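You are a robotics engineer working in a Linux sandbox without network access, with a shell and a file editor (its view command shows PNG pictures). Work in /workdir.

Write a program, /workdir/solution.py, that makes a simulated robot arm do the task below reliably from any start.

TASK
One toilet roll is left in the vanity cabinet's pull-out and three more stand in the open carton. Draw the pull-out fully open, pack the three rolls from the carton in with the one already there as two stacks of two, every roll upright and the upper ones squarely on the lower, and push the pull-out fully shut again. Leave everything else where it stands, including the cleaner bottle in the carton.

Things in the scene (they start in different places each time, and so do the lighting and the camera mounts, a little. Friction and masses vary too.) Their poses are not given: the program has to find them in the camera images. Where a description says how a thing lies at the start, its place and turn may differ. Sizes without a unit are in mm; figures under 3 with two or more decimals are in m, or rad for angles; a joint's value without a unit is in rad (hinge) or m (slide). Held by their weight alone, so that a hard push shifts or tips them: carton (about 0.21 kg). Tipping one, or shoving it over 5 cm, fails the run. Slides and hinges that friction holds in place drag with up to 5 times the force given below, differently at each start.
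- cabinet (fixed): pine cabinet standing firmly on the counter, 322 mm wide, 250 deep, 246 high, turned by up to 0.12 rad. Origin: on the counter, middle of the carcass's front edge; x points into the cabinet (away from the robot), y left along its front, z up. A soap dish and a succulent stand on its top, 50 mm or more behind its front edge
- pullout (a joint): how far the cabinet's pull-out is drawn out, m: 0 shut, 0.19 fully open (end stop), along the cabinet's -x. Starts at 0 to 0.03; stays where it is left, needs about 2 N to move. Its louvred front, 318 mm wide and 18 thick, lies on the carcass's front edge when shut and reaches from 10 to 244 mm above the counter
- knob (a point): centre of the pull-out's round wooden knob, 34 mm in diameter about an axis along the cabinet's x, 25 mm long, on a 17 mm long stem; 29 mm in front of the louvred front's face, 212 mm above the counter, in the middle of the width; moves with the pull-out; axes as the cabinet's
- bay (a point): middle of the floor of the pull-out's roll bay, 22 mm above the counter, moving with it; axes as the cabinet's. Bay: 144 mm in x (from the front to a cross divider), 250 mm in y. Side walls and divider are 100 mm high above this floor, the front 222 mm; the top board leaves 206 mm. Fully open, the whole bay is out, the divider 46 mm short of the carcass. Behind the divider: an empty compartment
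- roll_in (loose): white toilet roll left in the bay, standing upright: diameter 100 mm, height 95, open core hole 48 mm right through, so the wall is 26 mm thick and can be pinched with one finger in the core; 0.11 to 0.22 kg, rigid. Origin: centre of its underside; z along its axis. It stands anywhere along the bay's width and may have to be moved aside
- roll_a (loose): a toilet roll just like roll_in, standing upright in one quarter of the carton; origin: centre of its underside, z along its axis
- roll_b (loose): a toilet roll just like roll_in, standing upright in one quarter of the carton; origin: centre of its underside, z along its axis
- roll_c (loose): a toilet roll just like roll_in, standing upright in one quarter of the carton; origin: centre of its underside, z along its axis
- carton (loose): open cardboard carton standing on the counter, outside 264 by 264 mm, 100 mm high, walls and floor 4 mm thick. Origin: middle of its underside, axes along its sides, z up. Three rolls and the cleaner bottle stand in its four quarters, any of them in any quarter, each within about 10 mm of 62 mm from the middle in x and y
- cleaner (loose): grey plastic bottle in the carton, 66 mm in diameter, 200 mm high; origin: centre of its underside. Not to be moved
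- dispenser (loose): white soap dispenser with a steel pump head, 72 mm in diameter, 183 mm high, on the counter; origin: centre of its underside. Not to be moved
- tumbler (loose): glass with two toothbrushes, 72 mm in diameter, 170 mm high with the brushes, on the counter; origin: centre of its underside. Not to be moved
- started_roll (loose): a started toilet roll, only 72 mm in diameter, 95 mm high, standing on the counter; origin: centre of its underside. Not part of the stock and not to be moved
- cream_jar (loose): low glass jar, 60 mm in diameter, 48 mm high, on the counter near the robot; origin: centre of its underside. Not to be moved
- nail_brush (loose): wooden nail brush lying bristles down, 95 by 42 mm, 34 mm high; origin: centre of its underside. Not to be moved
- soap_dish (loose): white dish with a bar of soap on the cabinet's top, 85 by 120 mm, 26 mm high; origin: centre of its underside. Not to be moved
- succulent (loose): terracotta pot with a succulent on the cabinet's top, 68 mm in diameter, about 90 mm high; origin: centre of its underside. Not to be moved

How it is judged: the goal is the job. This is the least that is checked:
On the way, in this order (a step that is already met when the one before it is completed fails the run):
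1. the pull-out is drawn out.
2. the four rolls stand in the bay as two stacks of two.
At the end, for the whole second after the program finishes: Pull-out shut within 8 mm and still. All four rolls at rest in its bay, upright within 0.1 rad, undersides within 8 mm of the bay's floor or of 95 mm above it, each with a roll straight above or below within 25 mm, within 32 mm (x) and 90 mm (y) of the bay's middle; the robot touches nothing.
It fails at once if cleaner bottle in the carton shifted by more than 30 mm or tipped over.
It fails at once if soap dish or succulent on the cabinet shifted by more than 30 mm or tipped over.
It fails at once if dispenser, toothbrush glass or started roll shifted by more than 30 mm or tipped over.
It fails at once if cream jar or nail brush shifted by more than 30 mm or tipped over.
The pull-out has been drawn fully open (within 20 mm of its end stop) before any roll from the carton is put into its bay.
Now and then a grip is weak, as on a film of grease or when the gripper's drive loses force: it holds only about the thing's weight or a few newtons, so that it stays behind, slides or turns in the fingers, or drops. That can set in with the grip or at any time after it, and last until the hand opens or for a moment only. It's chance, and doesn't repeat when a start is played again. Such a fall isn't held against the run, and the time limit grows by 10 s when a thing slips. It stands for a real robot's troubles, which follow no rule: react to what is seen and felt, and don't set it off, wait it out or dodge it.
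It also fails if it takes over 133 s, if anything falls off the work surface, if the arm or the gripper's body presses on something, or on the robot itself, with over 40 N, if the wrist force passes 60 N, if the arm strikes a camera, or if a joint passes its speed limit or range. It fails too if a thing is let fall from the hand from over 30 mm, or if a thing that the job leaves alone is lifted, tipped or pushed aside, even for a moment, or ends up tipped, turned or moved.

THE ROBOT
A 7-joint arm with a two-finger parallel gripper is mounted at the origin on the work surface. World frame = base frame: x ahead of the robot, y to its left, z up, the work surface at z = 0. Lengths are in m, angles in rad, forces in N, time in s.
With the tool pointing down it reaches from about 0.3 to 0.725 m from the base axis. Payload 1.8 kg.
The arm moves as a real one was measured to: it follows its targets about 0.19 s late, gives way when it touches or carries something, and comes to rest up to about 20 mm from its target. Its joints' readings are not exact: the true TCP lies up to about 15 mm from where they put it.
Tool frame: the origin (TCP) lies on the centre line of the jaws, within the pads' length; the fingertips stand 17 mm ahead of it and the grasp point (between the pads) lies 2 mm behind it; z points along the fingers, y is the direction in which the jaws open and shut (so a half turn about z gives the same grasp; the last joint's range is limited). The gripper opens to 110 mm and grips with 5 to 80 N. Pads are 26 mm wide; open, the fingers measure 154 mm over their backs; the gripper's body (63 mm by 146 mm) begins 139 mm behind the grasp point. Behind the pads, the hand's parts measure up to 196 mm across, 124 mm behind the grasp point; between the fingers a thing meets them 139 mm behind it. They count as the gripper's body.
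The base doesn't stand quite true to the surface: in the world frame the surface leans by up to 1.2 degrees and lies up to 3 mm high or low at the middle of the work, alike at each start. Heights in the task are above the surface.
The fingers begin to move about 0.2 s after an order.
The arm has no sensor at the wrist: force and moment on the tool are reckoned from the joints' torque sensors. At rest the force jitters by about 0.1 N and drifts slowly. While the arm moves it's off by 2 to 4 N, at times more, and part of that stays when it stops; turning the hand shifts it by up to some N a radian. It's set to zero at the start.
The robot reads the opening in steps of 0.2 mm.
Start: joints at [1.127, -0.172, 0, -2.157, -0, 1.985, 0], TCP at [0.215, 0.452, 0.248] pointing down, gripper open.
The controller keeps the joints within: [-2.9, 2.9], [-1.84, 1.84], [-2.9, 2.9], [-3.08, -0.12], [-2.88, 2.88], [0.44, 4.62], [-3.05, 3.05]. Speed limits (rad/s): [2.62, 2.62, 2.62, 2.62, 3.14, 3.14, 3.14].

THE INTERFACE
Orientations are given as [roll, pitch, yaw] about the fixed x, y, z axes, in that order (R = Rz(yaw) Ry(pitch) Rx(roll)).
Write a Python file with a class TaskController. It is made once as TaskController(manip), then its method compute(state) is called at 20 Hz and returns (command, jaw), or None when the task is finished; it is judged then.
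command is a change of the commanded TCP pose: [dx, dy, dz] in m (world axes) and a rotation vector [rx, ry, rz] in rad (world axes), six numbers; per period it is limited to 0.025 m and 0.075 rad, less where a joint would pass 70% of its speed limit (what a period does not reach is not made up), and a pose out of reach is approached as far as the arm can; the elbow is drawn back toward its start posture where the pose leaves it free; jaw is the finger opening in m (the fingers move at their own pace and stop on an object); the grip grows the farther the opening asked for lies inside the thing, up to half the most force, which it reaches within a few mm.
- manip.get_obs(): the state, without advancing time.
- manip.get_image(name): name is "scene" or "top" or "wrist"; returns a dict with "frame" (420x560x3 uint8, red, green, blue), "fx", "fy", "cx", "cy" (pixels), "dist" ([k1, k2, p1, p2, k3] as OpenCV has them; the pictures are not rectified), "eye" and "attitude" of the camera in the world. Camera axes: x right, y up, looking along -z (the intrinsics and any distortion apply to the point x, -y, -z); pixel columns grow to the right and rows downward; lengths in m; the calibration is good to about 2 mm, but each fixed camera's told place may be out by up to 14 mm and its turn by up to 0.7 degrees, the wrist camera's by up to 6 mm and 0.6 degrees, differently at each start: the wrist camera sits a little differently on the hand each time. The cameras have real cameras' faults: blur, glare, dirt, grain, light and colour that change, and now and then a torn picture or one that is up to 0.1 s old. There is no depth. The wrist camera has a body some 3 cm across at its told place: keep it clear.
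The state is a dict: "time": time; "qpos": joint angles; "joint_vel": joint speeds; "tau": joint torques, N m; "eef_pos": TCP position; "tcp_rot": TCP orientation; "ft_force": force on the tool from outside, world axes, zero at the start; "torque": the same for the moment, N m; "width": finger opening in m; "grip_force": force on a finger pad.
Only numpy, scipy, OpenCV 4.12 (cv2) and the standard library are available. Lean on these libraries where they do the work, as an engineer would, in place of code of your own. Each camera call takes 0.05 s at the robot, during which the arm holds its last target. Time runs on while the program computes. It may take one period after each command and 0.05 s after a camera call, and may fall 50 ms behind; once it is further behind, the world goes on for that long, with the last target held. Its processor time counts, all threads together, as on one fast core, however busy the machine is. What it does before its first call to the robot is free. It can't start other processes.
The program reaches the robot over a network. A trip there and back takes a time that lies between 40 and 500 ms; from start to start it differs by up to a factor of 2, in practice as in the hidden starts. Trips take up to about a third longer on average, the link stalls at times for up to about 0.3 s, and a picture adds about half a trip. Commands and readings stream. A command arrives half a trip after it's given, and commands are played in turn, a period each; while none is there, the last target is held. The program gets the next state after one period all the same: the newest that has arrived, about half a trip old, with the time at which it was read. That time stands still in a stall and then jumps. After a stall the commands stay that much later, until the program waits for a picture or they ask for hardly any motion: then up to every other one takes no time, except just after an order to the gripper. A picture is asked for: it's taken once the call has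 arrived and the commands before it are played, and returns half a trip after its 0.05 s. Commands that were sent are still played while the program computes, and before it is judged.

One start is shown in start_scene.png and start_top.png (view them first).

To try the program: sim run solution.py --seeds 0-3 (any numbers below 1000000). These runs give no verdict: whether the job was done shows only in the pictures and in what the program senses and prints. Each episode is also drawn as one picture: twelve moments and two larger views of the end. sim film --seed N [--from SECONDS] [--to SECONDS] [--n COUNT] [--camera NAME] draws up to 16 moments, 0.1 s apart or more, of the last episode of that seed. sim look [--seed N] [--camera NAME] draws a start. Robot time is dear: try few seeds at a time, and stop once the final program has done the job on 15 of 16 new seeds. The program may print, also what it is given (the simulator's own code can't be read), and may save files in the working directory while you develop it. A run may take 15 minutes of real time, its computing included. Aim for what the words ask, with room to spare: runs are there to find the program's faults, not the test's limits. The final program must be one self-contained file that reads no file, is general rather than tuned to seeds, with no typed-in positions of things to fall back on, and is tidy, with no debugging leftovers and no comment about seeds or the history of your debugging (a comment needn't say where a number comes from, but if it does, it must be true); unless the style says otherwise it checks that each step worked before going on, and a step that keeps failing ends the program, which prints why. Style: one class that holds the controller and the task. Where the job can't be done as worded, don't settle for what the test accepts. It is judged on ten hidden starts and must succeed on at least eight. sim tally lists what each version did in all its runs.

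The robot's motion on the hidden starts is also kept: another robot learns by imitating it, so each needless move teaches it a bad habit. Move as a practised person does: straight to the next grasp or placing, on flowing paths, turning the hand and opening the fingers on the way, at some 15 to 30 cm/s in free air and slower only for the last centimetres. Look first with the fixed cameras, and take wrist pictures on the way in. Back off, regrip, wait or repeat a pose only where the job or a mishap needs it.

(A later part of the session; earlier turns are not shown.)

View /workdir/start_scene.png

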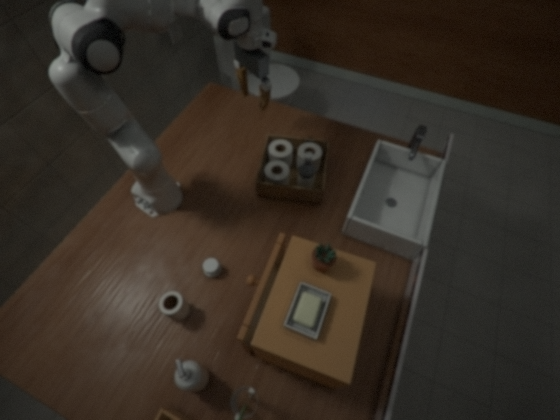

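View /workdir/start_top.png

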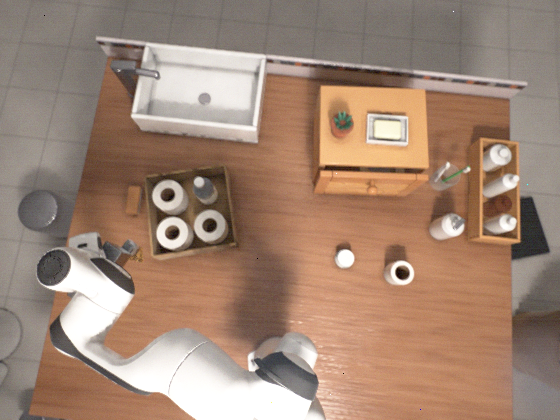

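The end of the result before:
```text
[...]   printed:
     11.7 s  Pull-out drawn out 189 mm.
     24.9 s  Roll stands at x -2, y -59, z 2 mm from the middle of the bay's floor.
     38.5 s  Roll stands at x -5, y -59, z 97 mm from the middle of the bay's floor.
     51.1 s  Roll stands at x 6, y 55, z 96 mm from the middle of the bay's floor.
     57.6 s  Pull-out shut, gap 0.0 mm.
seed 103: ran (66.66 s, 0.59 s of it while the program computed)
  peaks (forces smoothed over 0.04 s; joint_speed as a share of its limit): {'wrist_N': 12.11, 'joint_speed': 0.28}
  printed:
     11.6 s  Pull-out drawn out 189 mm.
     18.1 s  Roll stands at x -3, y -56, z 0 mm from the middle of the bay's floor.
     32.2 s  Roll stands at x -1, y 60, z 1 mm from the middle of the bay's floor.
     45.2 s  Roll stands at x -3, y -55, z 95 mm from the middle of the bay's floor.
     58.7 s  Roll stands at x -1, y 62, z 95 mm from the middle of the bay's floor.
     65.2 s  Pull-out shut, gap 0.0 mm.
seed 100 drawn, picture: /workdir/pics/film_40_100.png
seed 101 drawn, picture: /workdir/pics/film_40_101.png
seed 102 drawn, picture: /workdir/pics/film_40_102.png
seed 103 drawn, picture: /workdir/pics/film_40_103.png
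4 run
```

```bash
cd /workdir; sim run solution.py --seeds 104-107 | grep -v drawn; sim film --seed 100 --from 48.5 --to 55.5 --n 12 --camera scene
```

```text
seed 104: ran (67.32 s, 0.61 s of it while the program computed)
  peaks (forces smoothed over 0.04 s; joint_speed as a share of its limit): {'wrist_N': 13.1, 'joint_speed': 0.4}
  printed:
     19.3 s  Roll stands at x -1, y 58, z 2 mm from the middle of the bay's floor.
     32.0 s  Roll stands at x -2, y -62, z -4 mm from the middle of the bay's floor.
     45.6 s  Roll stands at x -3, y -62, z 97 mm from the middle of the bay's floor.
     59.2 s  Roll stands at x 0, y 56, z 95 mm from the middle of the bay's floor.
     65.8 s  Pull-out shut, gap 0.0 mm.
seed 105: ran (57.38 s, 0.56 s of it while the program computed)
  peaks (forces smoothed over 0.04 s; joint_speed as a share of its limit): {'wrist_N': 13.06, 'joint_speed': 0.32}
  printed:
     24.1 s  Roll stands at x 0, y -60, z 0 mm from the middle of the bay's floor.
     36.7 s  Roll stands at x -2, y -61, z 98 mm from the middle of the bay's floor.
     49.5 s  Roll stands at x -5, y 54, z 94 mm from the middle of the bay's floor.
     55.9 s  Pull-out shut, gap 0.0 mm.
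seed 106: ran (64.67 s, 0.6 s of it while the program computed)
  peaks (forces smoothed over 0.04 s; joint_speed as a share of its limit): {'wrist_N': 12.5, 'joint_speed': 0.35}
  printed:
     18.5 s  Roll stands at x -3, y -60, z 0 mm from the middle of the bay's floor.
     32.1 s  Roll stands at x -1, y 58, z 2 mm from the middle of the bay's floor.
     44.3 s  Roll stands at x -2, y -56, z 96 mm from the middle of the bay's floor.
     57.0 s  Roll stands at x 0, y 60, z 94 mm from the middle of the bay's floor.
     63.1 s  Pull-out shut, gap 0.0 mm.
seed 107: ran (70.59 s, 0.62 s of it while the program computed)
  peaks (forces smoothed over 0.04 s; joint_speed as a share of its limit): {'wrist_N': 11.8, 'joint_speed': 0.39}
  printed:
     21.0 s  Roll stands at x -4, y -57, z 1 mm from the middle of the bay's floor.
     35.1 s  Roll stands at x 1, y 59, z 2 mm from the middle of the bay's floor.
     48.4 s  Roll stands at x -6, y -57, z 95 mm from the middle of the bay's floor.
     62.3 s  Roll stands at x 0, y 58, z 94 mm from the middle of the bay's floor.
     69.0 s  Pull-out shut, gap 0.0 mm.
4 run
picture: /workdir/pics/part_2_100.png
```

```bash
cd /workdir; cat > mont.sh <<'E'
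# args: seed:time_of_shut_message
fs=""
for a in "$@"; do s=${a%:*}; t=${a#*:}
 f=$(sim film --seed $s --from $(python3 -c "print($t-4.2)") --to $(python3 -c "print($t+1)") --n 2 --camera scene | awk '{print $2}'); fs="$fs $f"; done
python3 - $fs <<'P'
import sys,cv2,numpy as np
I=[cv2.imread(f) for f in sys.argv[1:]];print(I[0].shape)
I=[cv2.resize(i,None,fx=1000/i.shape[1],fy=1000/i.shape[1]) for i in I]
cv2.imwrite('pics/m.png',np.vstack([np.hstack(I[i:i+2]) for i in range(0,len(I),2)]))
P
E
sh mont.sh 100:54.1 101:60.4 102:57.6 103:65.2 104:65.8 105:55.9 106:63.1 107:69.0
```

View /workdir/pics/m.png

```text
(450, 1200, 3)
```

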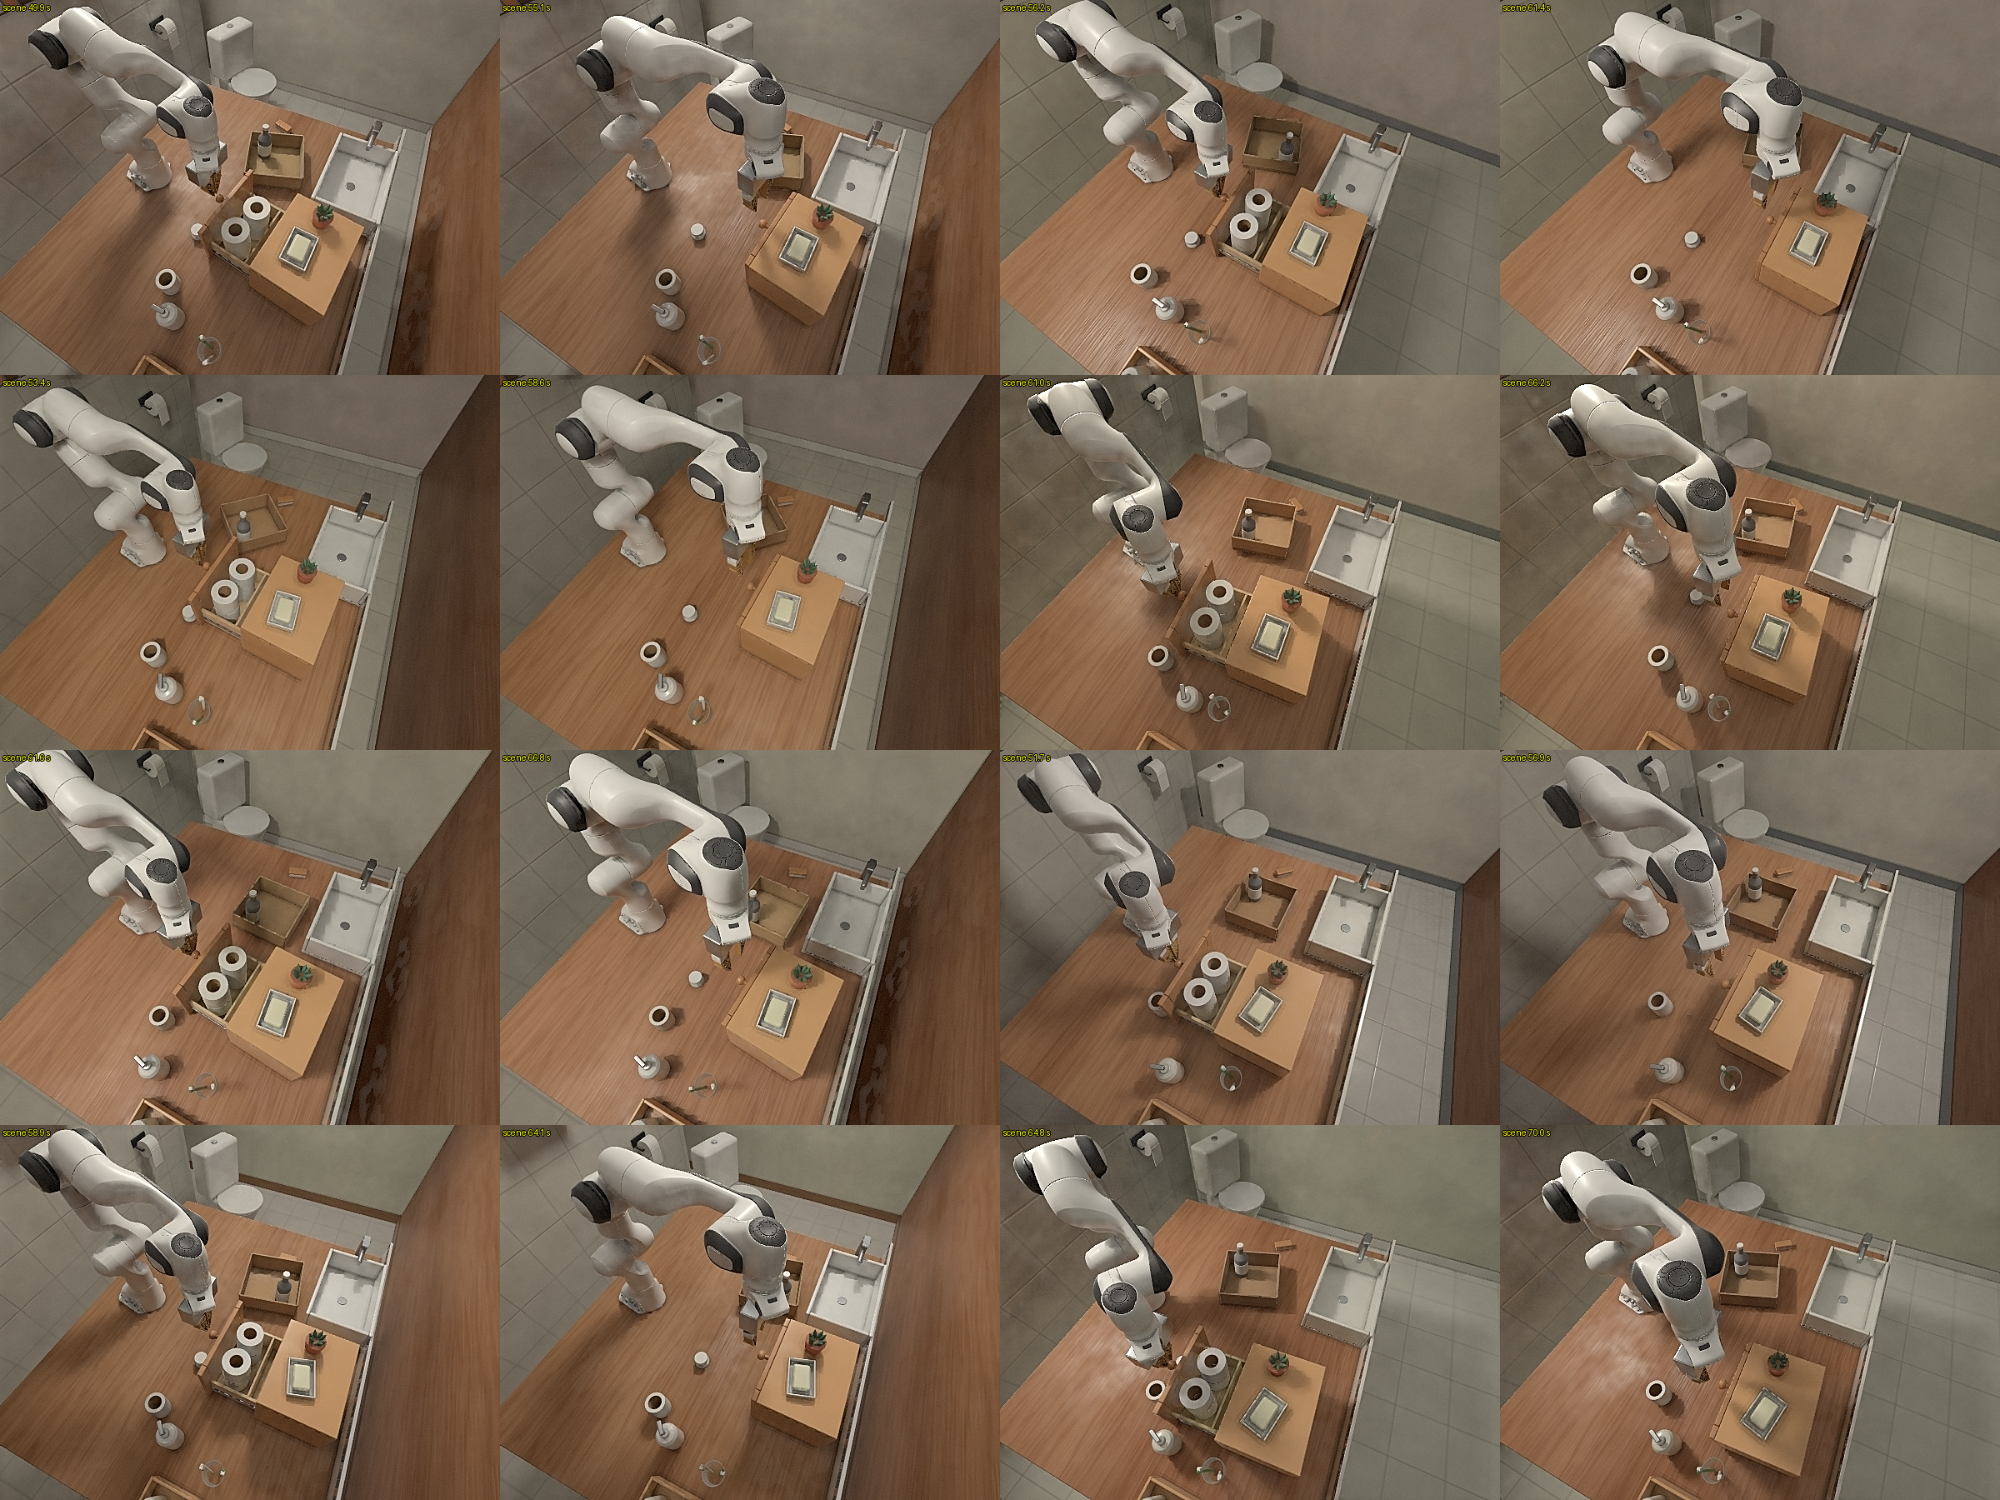

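```bash
cd /workdir; sim run solution.py --seeds 108-111 | grep -v picture:; sim run solution.py --seeds 112-115 | grep -v picture:; sim tally
```

```text
seed 108: ran (68.48 s, 0.56 s of it while the program computed)
  peaks (forces smoothed over 0.04 s; joint_speed as a share of its limit): {'wrist_N': 13.25, 'joint_speed': 0.35}
  printed:
     12.8 s  Pull-out drawn out 189 mm.
     20.4 s  Roll stands at x -3, y -59, z 1 mm from the middle of the bay's floor.
     34.3 s  Roll stands at x -1, y 57, z 1 mm from the middle of the bay's floor.
     47.3 s  Roll stands at x -4, y -58, z 96 mm from the middle of the bay's floor.
     60.3 s  Roll stands at x 0, y 58, z 94 mm from the middle of the bay's floor.
     66.9 s  Pull-out shut, gap 0.5 mm.
seed 109: ran (56.13 s, 0.51 s of it while the program computed)
  peaks (forces smoothed over 0.04 s; joint_speed as a share of its limit): {'wrist_N': 14.88, 'joint_speed': 0.36}
  printed:
     11.8 s  Pull-out drawn out 187 mm.
     24.3 s  Roll stands at x -1, y 59, z 1 mm from the middle of the bay's floor.
     35.6 s  Roll stands at x 0, y -53, z 95 mm from the middle of the bay's floor.
     48.1 s  Roll stands at x 1, y 59, z 97 mm from the middle of the bay's floor.
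     54.6 s  Pull-out shut, gap 0.5 mm.
seed 110: ran (59.22 s, 0.55 s of it while the program computed)
  peaks (forces smoothed over 0.04 s; joint_speed as a share of its limit): {'wrist_N': 12.32, 'joint_speed': 0.33}
  printed:
     12.7 s  Pull-out drawn out 189 mm.
     25.6 s  Roll stands at x 0, y 54, z 0 mm from the middle of the bay's floor.
     38.5 s  Roll stands at x -5, y -61, z 96 mm from the middle of the bay's floor.
     51.1 s  Roll stands at x 1, y 53, z 96 mm from the middle of the bay's floor.
     57.6 s  Pull-out shut, gap 0.0 mm.
seed 111: ran (61.72 s, 0.57 s of it while the program computed)
  peaks (forces smoothed over 0.04 s; joint_speed as a share of its limit): {'wrist_N': 13.39, 'joint_speed': 0.4}
  printed:
     13.0 s  Pull-out drawn out 188 mm.
     25.8 s  Roll stands at x -1, y -65, z 0 mm from the middle of the bay's floor.
     40.0 s  Roll stands at x -1, y -67, z 97 mm from the middle of the bay's floor.
     53.4 s  Roll stands at x 1, y 43, z 95 mm from the middle of the bay's floor.
     60.1 s  Pull-out shut, gap 0.0 mm.
4 run
seed 112: ran (57.74 s, 0.57 s of it while the program computed)
  peaks (forces smoothed over 0.04 s; joint_speed as a share of its limit): {'wrist_N': 16.29, 'joint_speed': 0.37}
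  printed:
     11.4 s  Pull-out drawn out 190 mm.
     23.4 s  Roll stands at x -1, y -66, z 0 mm from the middle of the bay's floor.
     36.7 s  Roll stands at x -4, y -65, z 98 mm from the middle of the bay's floor.
     49.9 s  Roll stands at x -13, y 48, z 96 mm from the middle of the bay's floor.
     56.2 s  Pull-out shut, gap 0.0 mm.
seed 113: ran (68.04 s, 0.57 s of it while the program computed)
  peaks (forces smoothed over 0.04 s; joint_speed as a share of its limit): {'wrist_N': 12.09, 'joint_speed': 0.32}
  printed:
     11.7 s  Pull-out drawn out 188 mm.
     18.3 s  Roll stands at x 0, y -58, z -1 mm from the middle of the bay's floor.
     31.9 s  Roll stands at x -1, y 58, z 0 mm from the middle of the bay's floor.
     38.7 s  The roll slipped from the fingers.
     47.6 s  Roll stands at x -2, y -55, z 95 mm from the middle of the bay's floor.
     60.4 s  Roll stands at x -2, y 59, z 94 mm from the middle of the bay's floor.
     66.6 s  Pull-out shut, gap 0.0 mm.
seed 114: ran (64.36 s, 0.61 s of it while the program computed)
  peaks (forces smoothed over 0.04 s; joint_speed as a share of its limit): {'wrist_N': 13.41, 'joint_speed': 0.3}
  printed:
     11.8 s  Pull-out drawn out 188 mm.
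     18.7 s  Roll stands at x -2, y -54, z 2 mm from the middle of the bay's floor.
     31.9 s  Roll stands at x -1, y 62, z 3 mm from the middle of the bay's floor.
     44.6 s  Roll stands at x -4, y -51, z 95 mm from the middle of the bay's floor.
     56.5 s  Roll stands at x -2, y 60, z 94 mm from the middle of the bay's floor.
     62.8 s  Pull-out shut, gap 0.5 mm.
seed 115: ran (74.26 s, 0.72 s of it while the program computed)
  peaks (forces smoothed over 0.04 s; joint_speed as a share of its limit): {'wrist_N': 12.47, 'joint_speed': 0.47}
  printed:
     14.0 s  Pull-out drawn out 189 mm.
     21.1 s  Roll stands at x -5, y 58, z 3 mm from the middle of the bay's floor.
     28.1 s  The roll slipped from the fingers.
     38.7 s  Roll stands at x -1, y -60, z 1 mm from the middle of the bay's floor.
     52.4 s  Roll stands at x -1, y -61, z 99 mm from the middle of the bay's floor.
     66.1 s  Roll stands at x -5, y 58, z 95 mm from the middle of the bay's floor.
     72.7 s  Pull-out shut, gap 0.0 mm.
4 run
version 1, probe.py: 2 runs, on seeds 0-1; peak wrist force 0 N, highest fall 0 mm, largest shift of a thing to be left alone 0 mm
version 2, probe.py: 10 runs, on seeds 4-13; peak wrist force 0 N, highest fall 0 mm, largest shift of a thing to be left alone 0 mm
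version 3, probe2.py: 2 runs, on seeds 0-1; peak wrist force 2 N, highest fall 0 mm, largest shift of a thing to be left alone 0 mm
version 4, dev.py: 2 runs, on seeds 0-1; peak wrist force 9 N, highest fall 0 mm, largest shift of a thing to be left alone 0 mm
version 5, dev.py: 4 runs, on seeds 1-4; peak wrist force 15 N, highest fall 0 mm, largest shift of a thing to be left alone 0 mm
version 6, dev.py: 4 runs, on seeds 5-8; peak wrist force 15 N, highest fall 0 mm, largest shift of a thing to be left alone 0 mm
version 7, dev.py: 3 runs, on seeds 9-11; peak wrist force 10 N, highest fall 0 mm, largest shift of a thing to be left alone 0 mm
version 8, dev.py: 3 runs, on seeds 9-11; peak wrist force 14 N, highest fall 0 mm, largest shift of a thing to be left alone 0 mm
version 9, dev.py: 4 runs, on seeds 12-15; peak wrist force 15 N, highest fall 182 mm, largest shift of a thing to be left alone 0 mm
version 10, dev.py: 2 runs, on seeds 16-17; peak wrist force 33 N, highest fall 1 mm, largest shift of a thing to be left alone 0 mm
version 11, solution.py as it stands: 16 runs, on seeds 100-115; peak wrist force 16 N, highest fall 0 mm, largest shift of a thing to be left alone 0 mm
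```

```bash
cd /workdir; sh mont.sh 108:66.9 109:54.6 110:57.6 111:60.1 112:56.2 113:66.6 114:62.8 115:72.7; grep -n -i -E 'seed|note|pickle|open\(' solution.py
```

View /workdir/pics/m.png

```text
(450, 1200, 3)
773:        def fully_open():
777:            drawn = fully_open() or (yield from self.pull())
778:            if drawn and fully_open():
780:                if fully_open():
```

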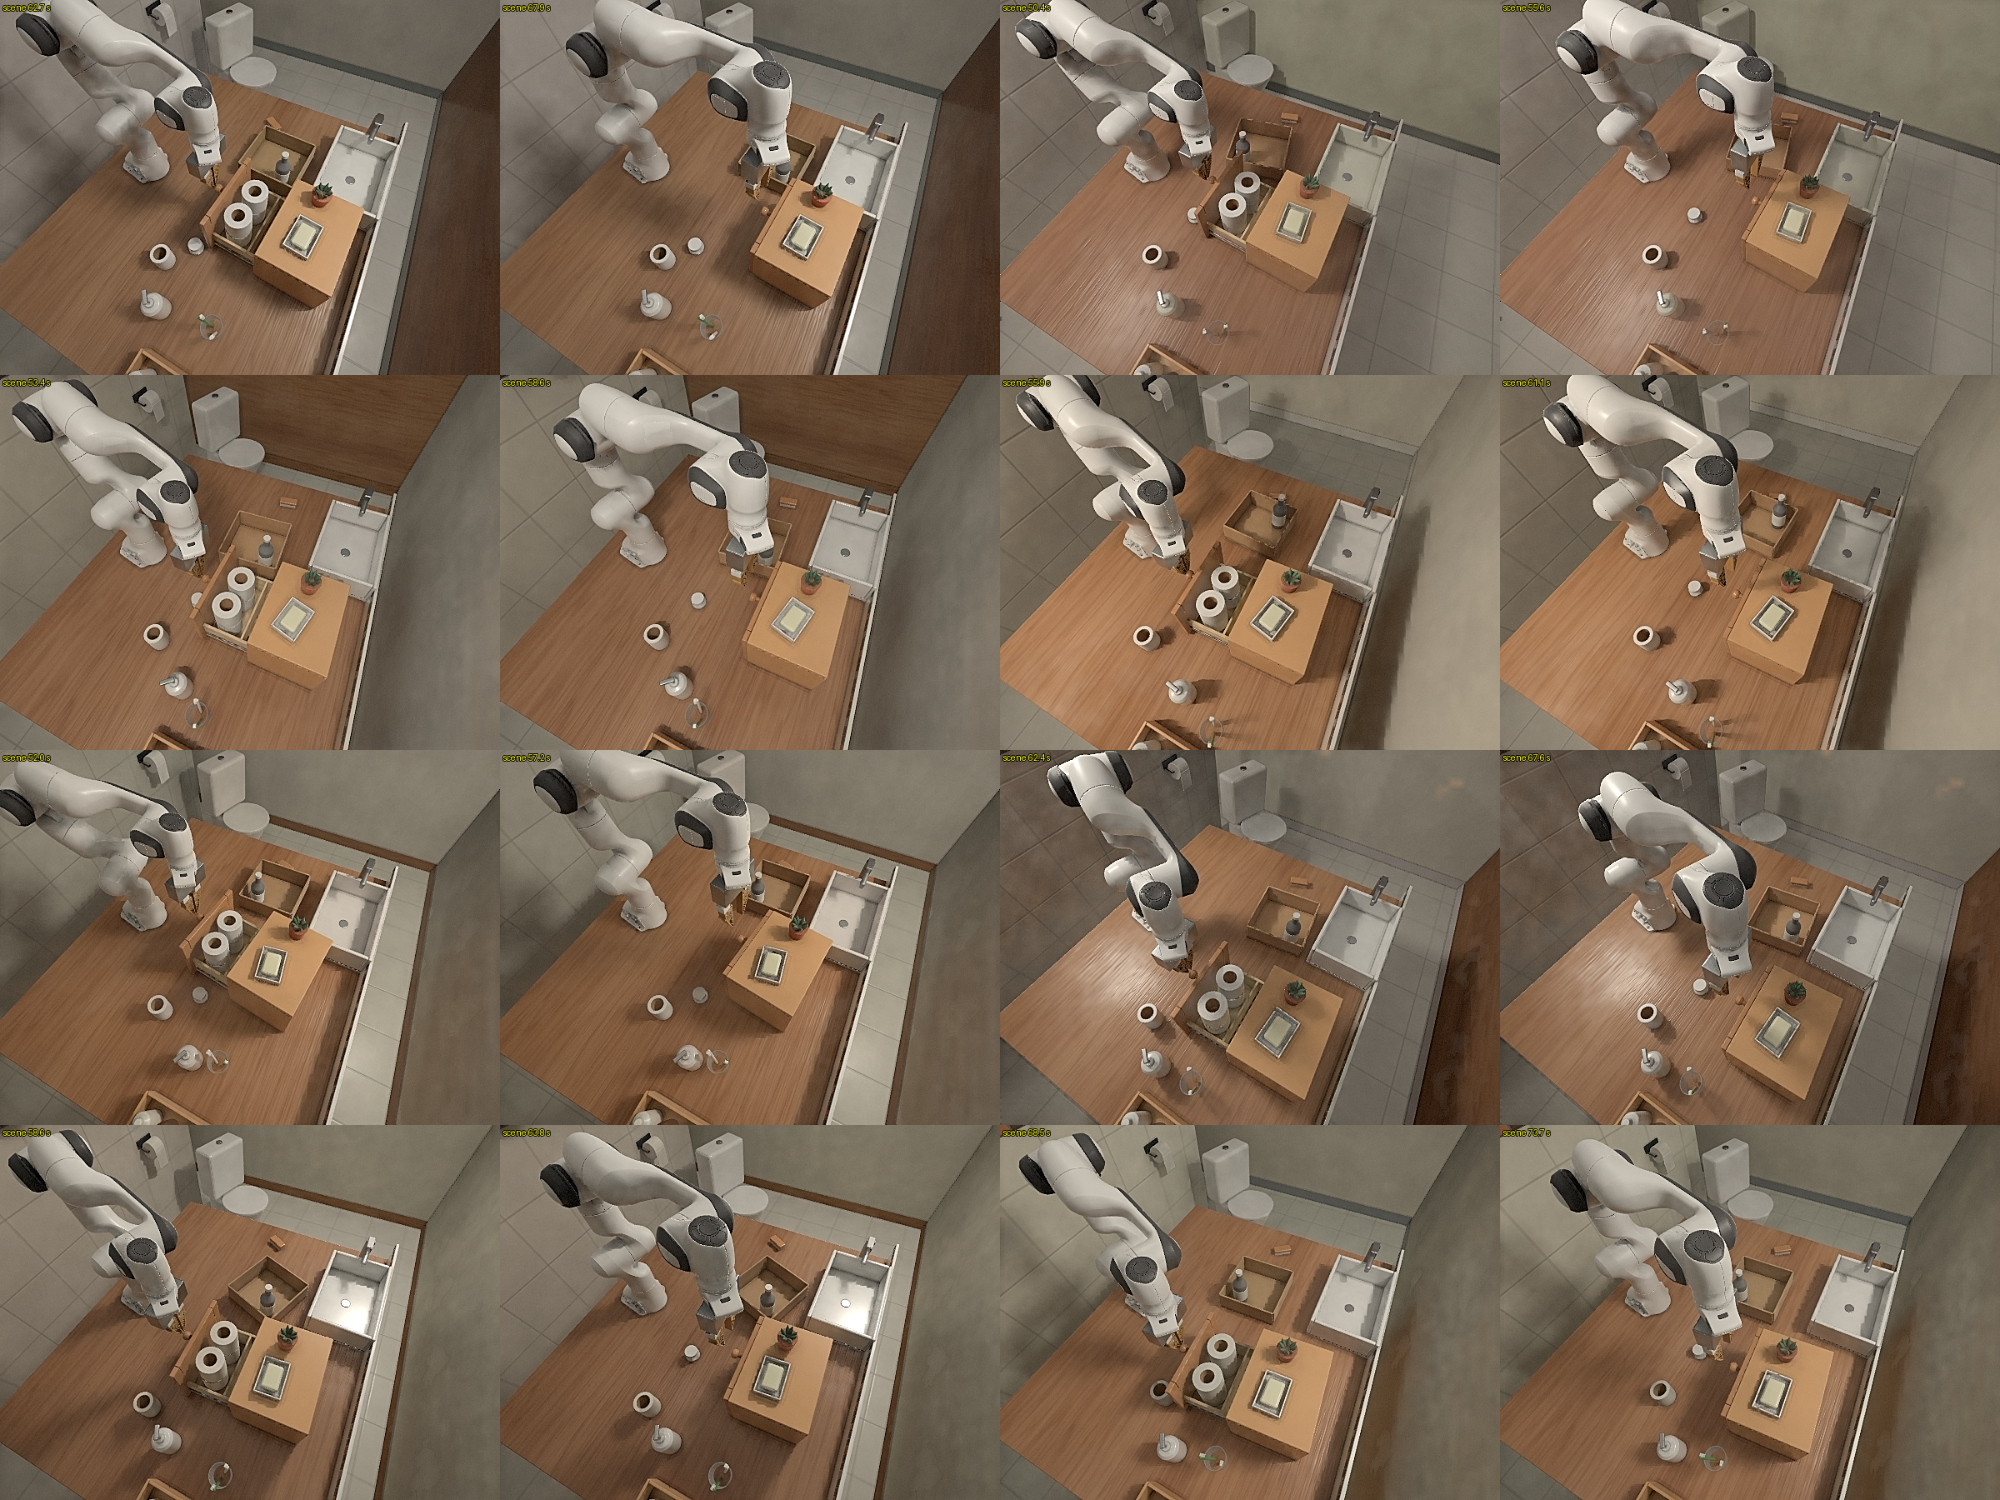

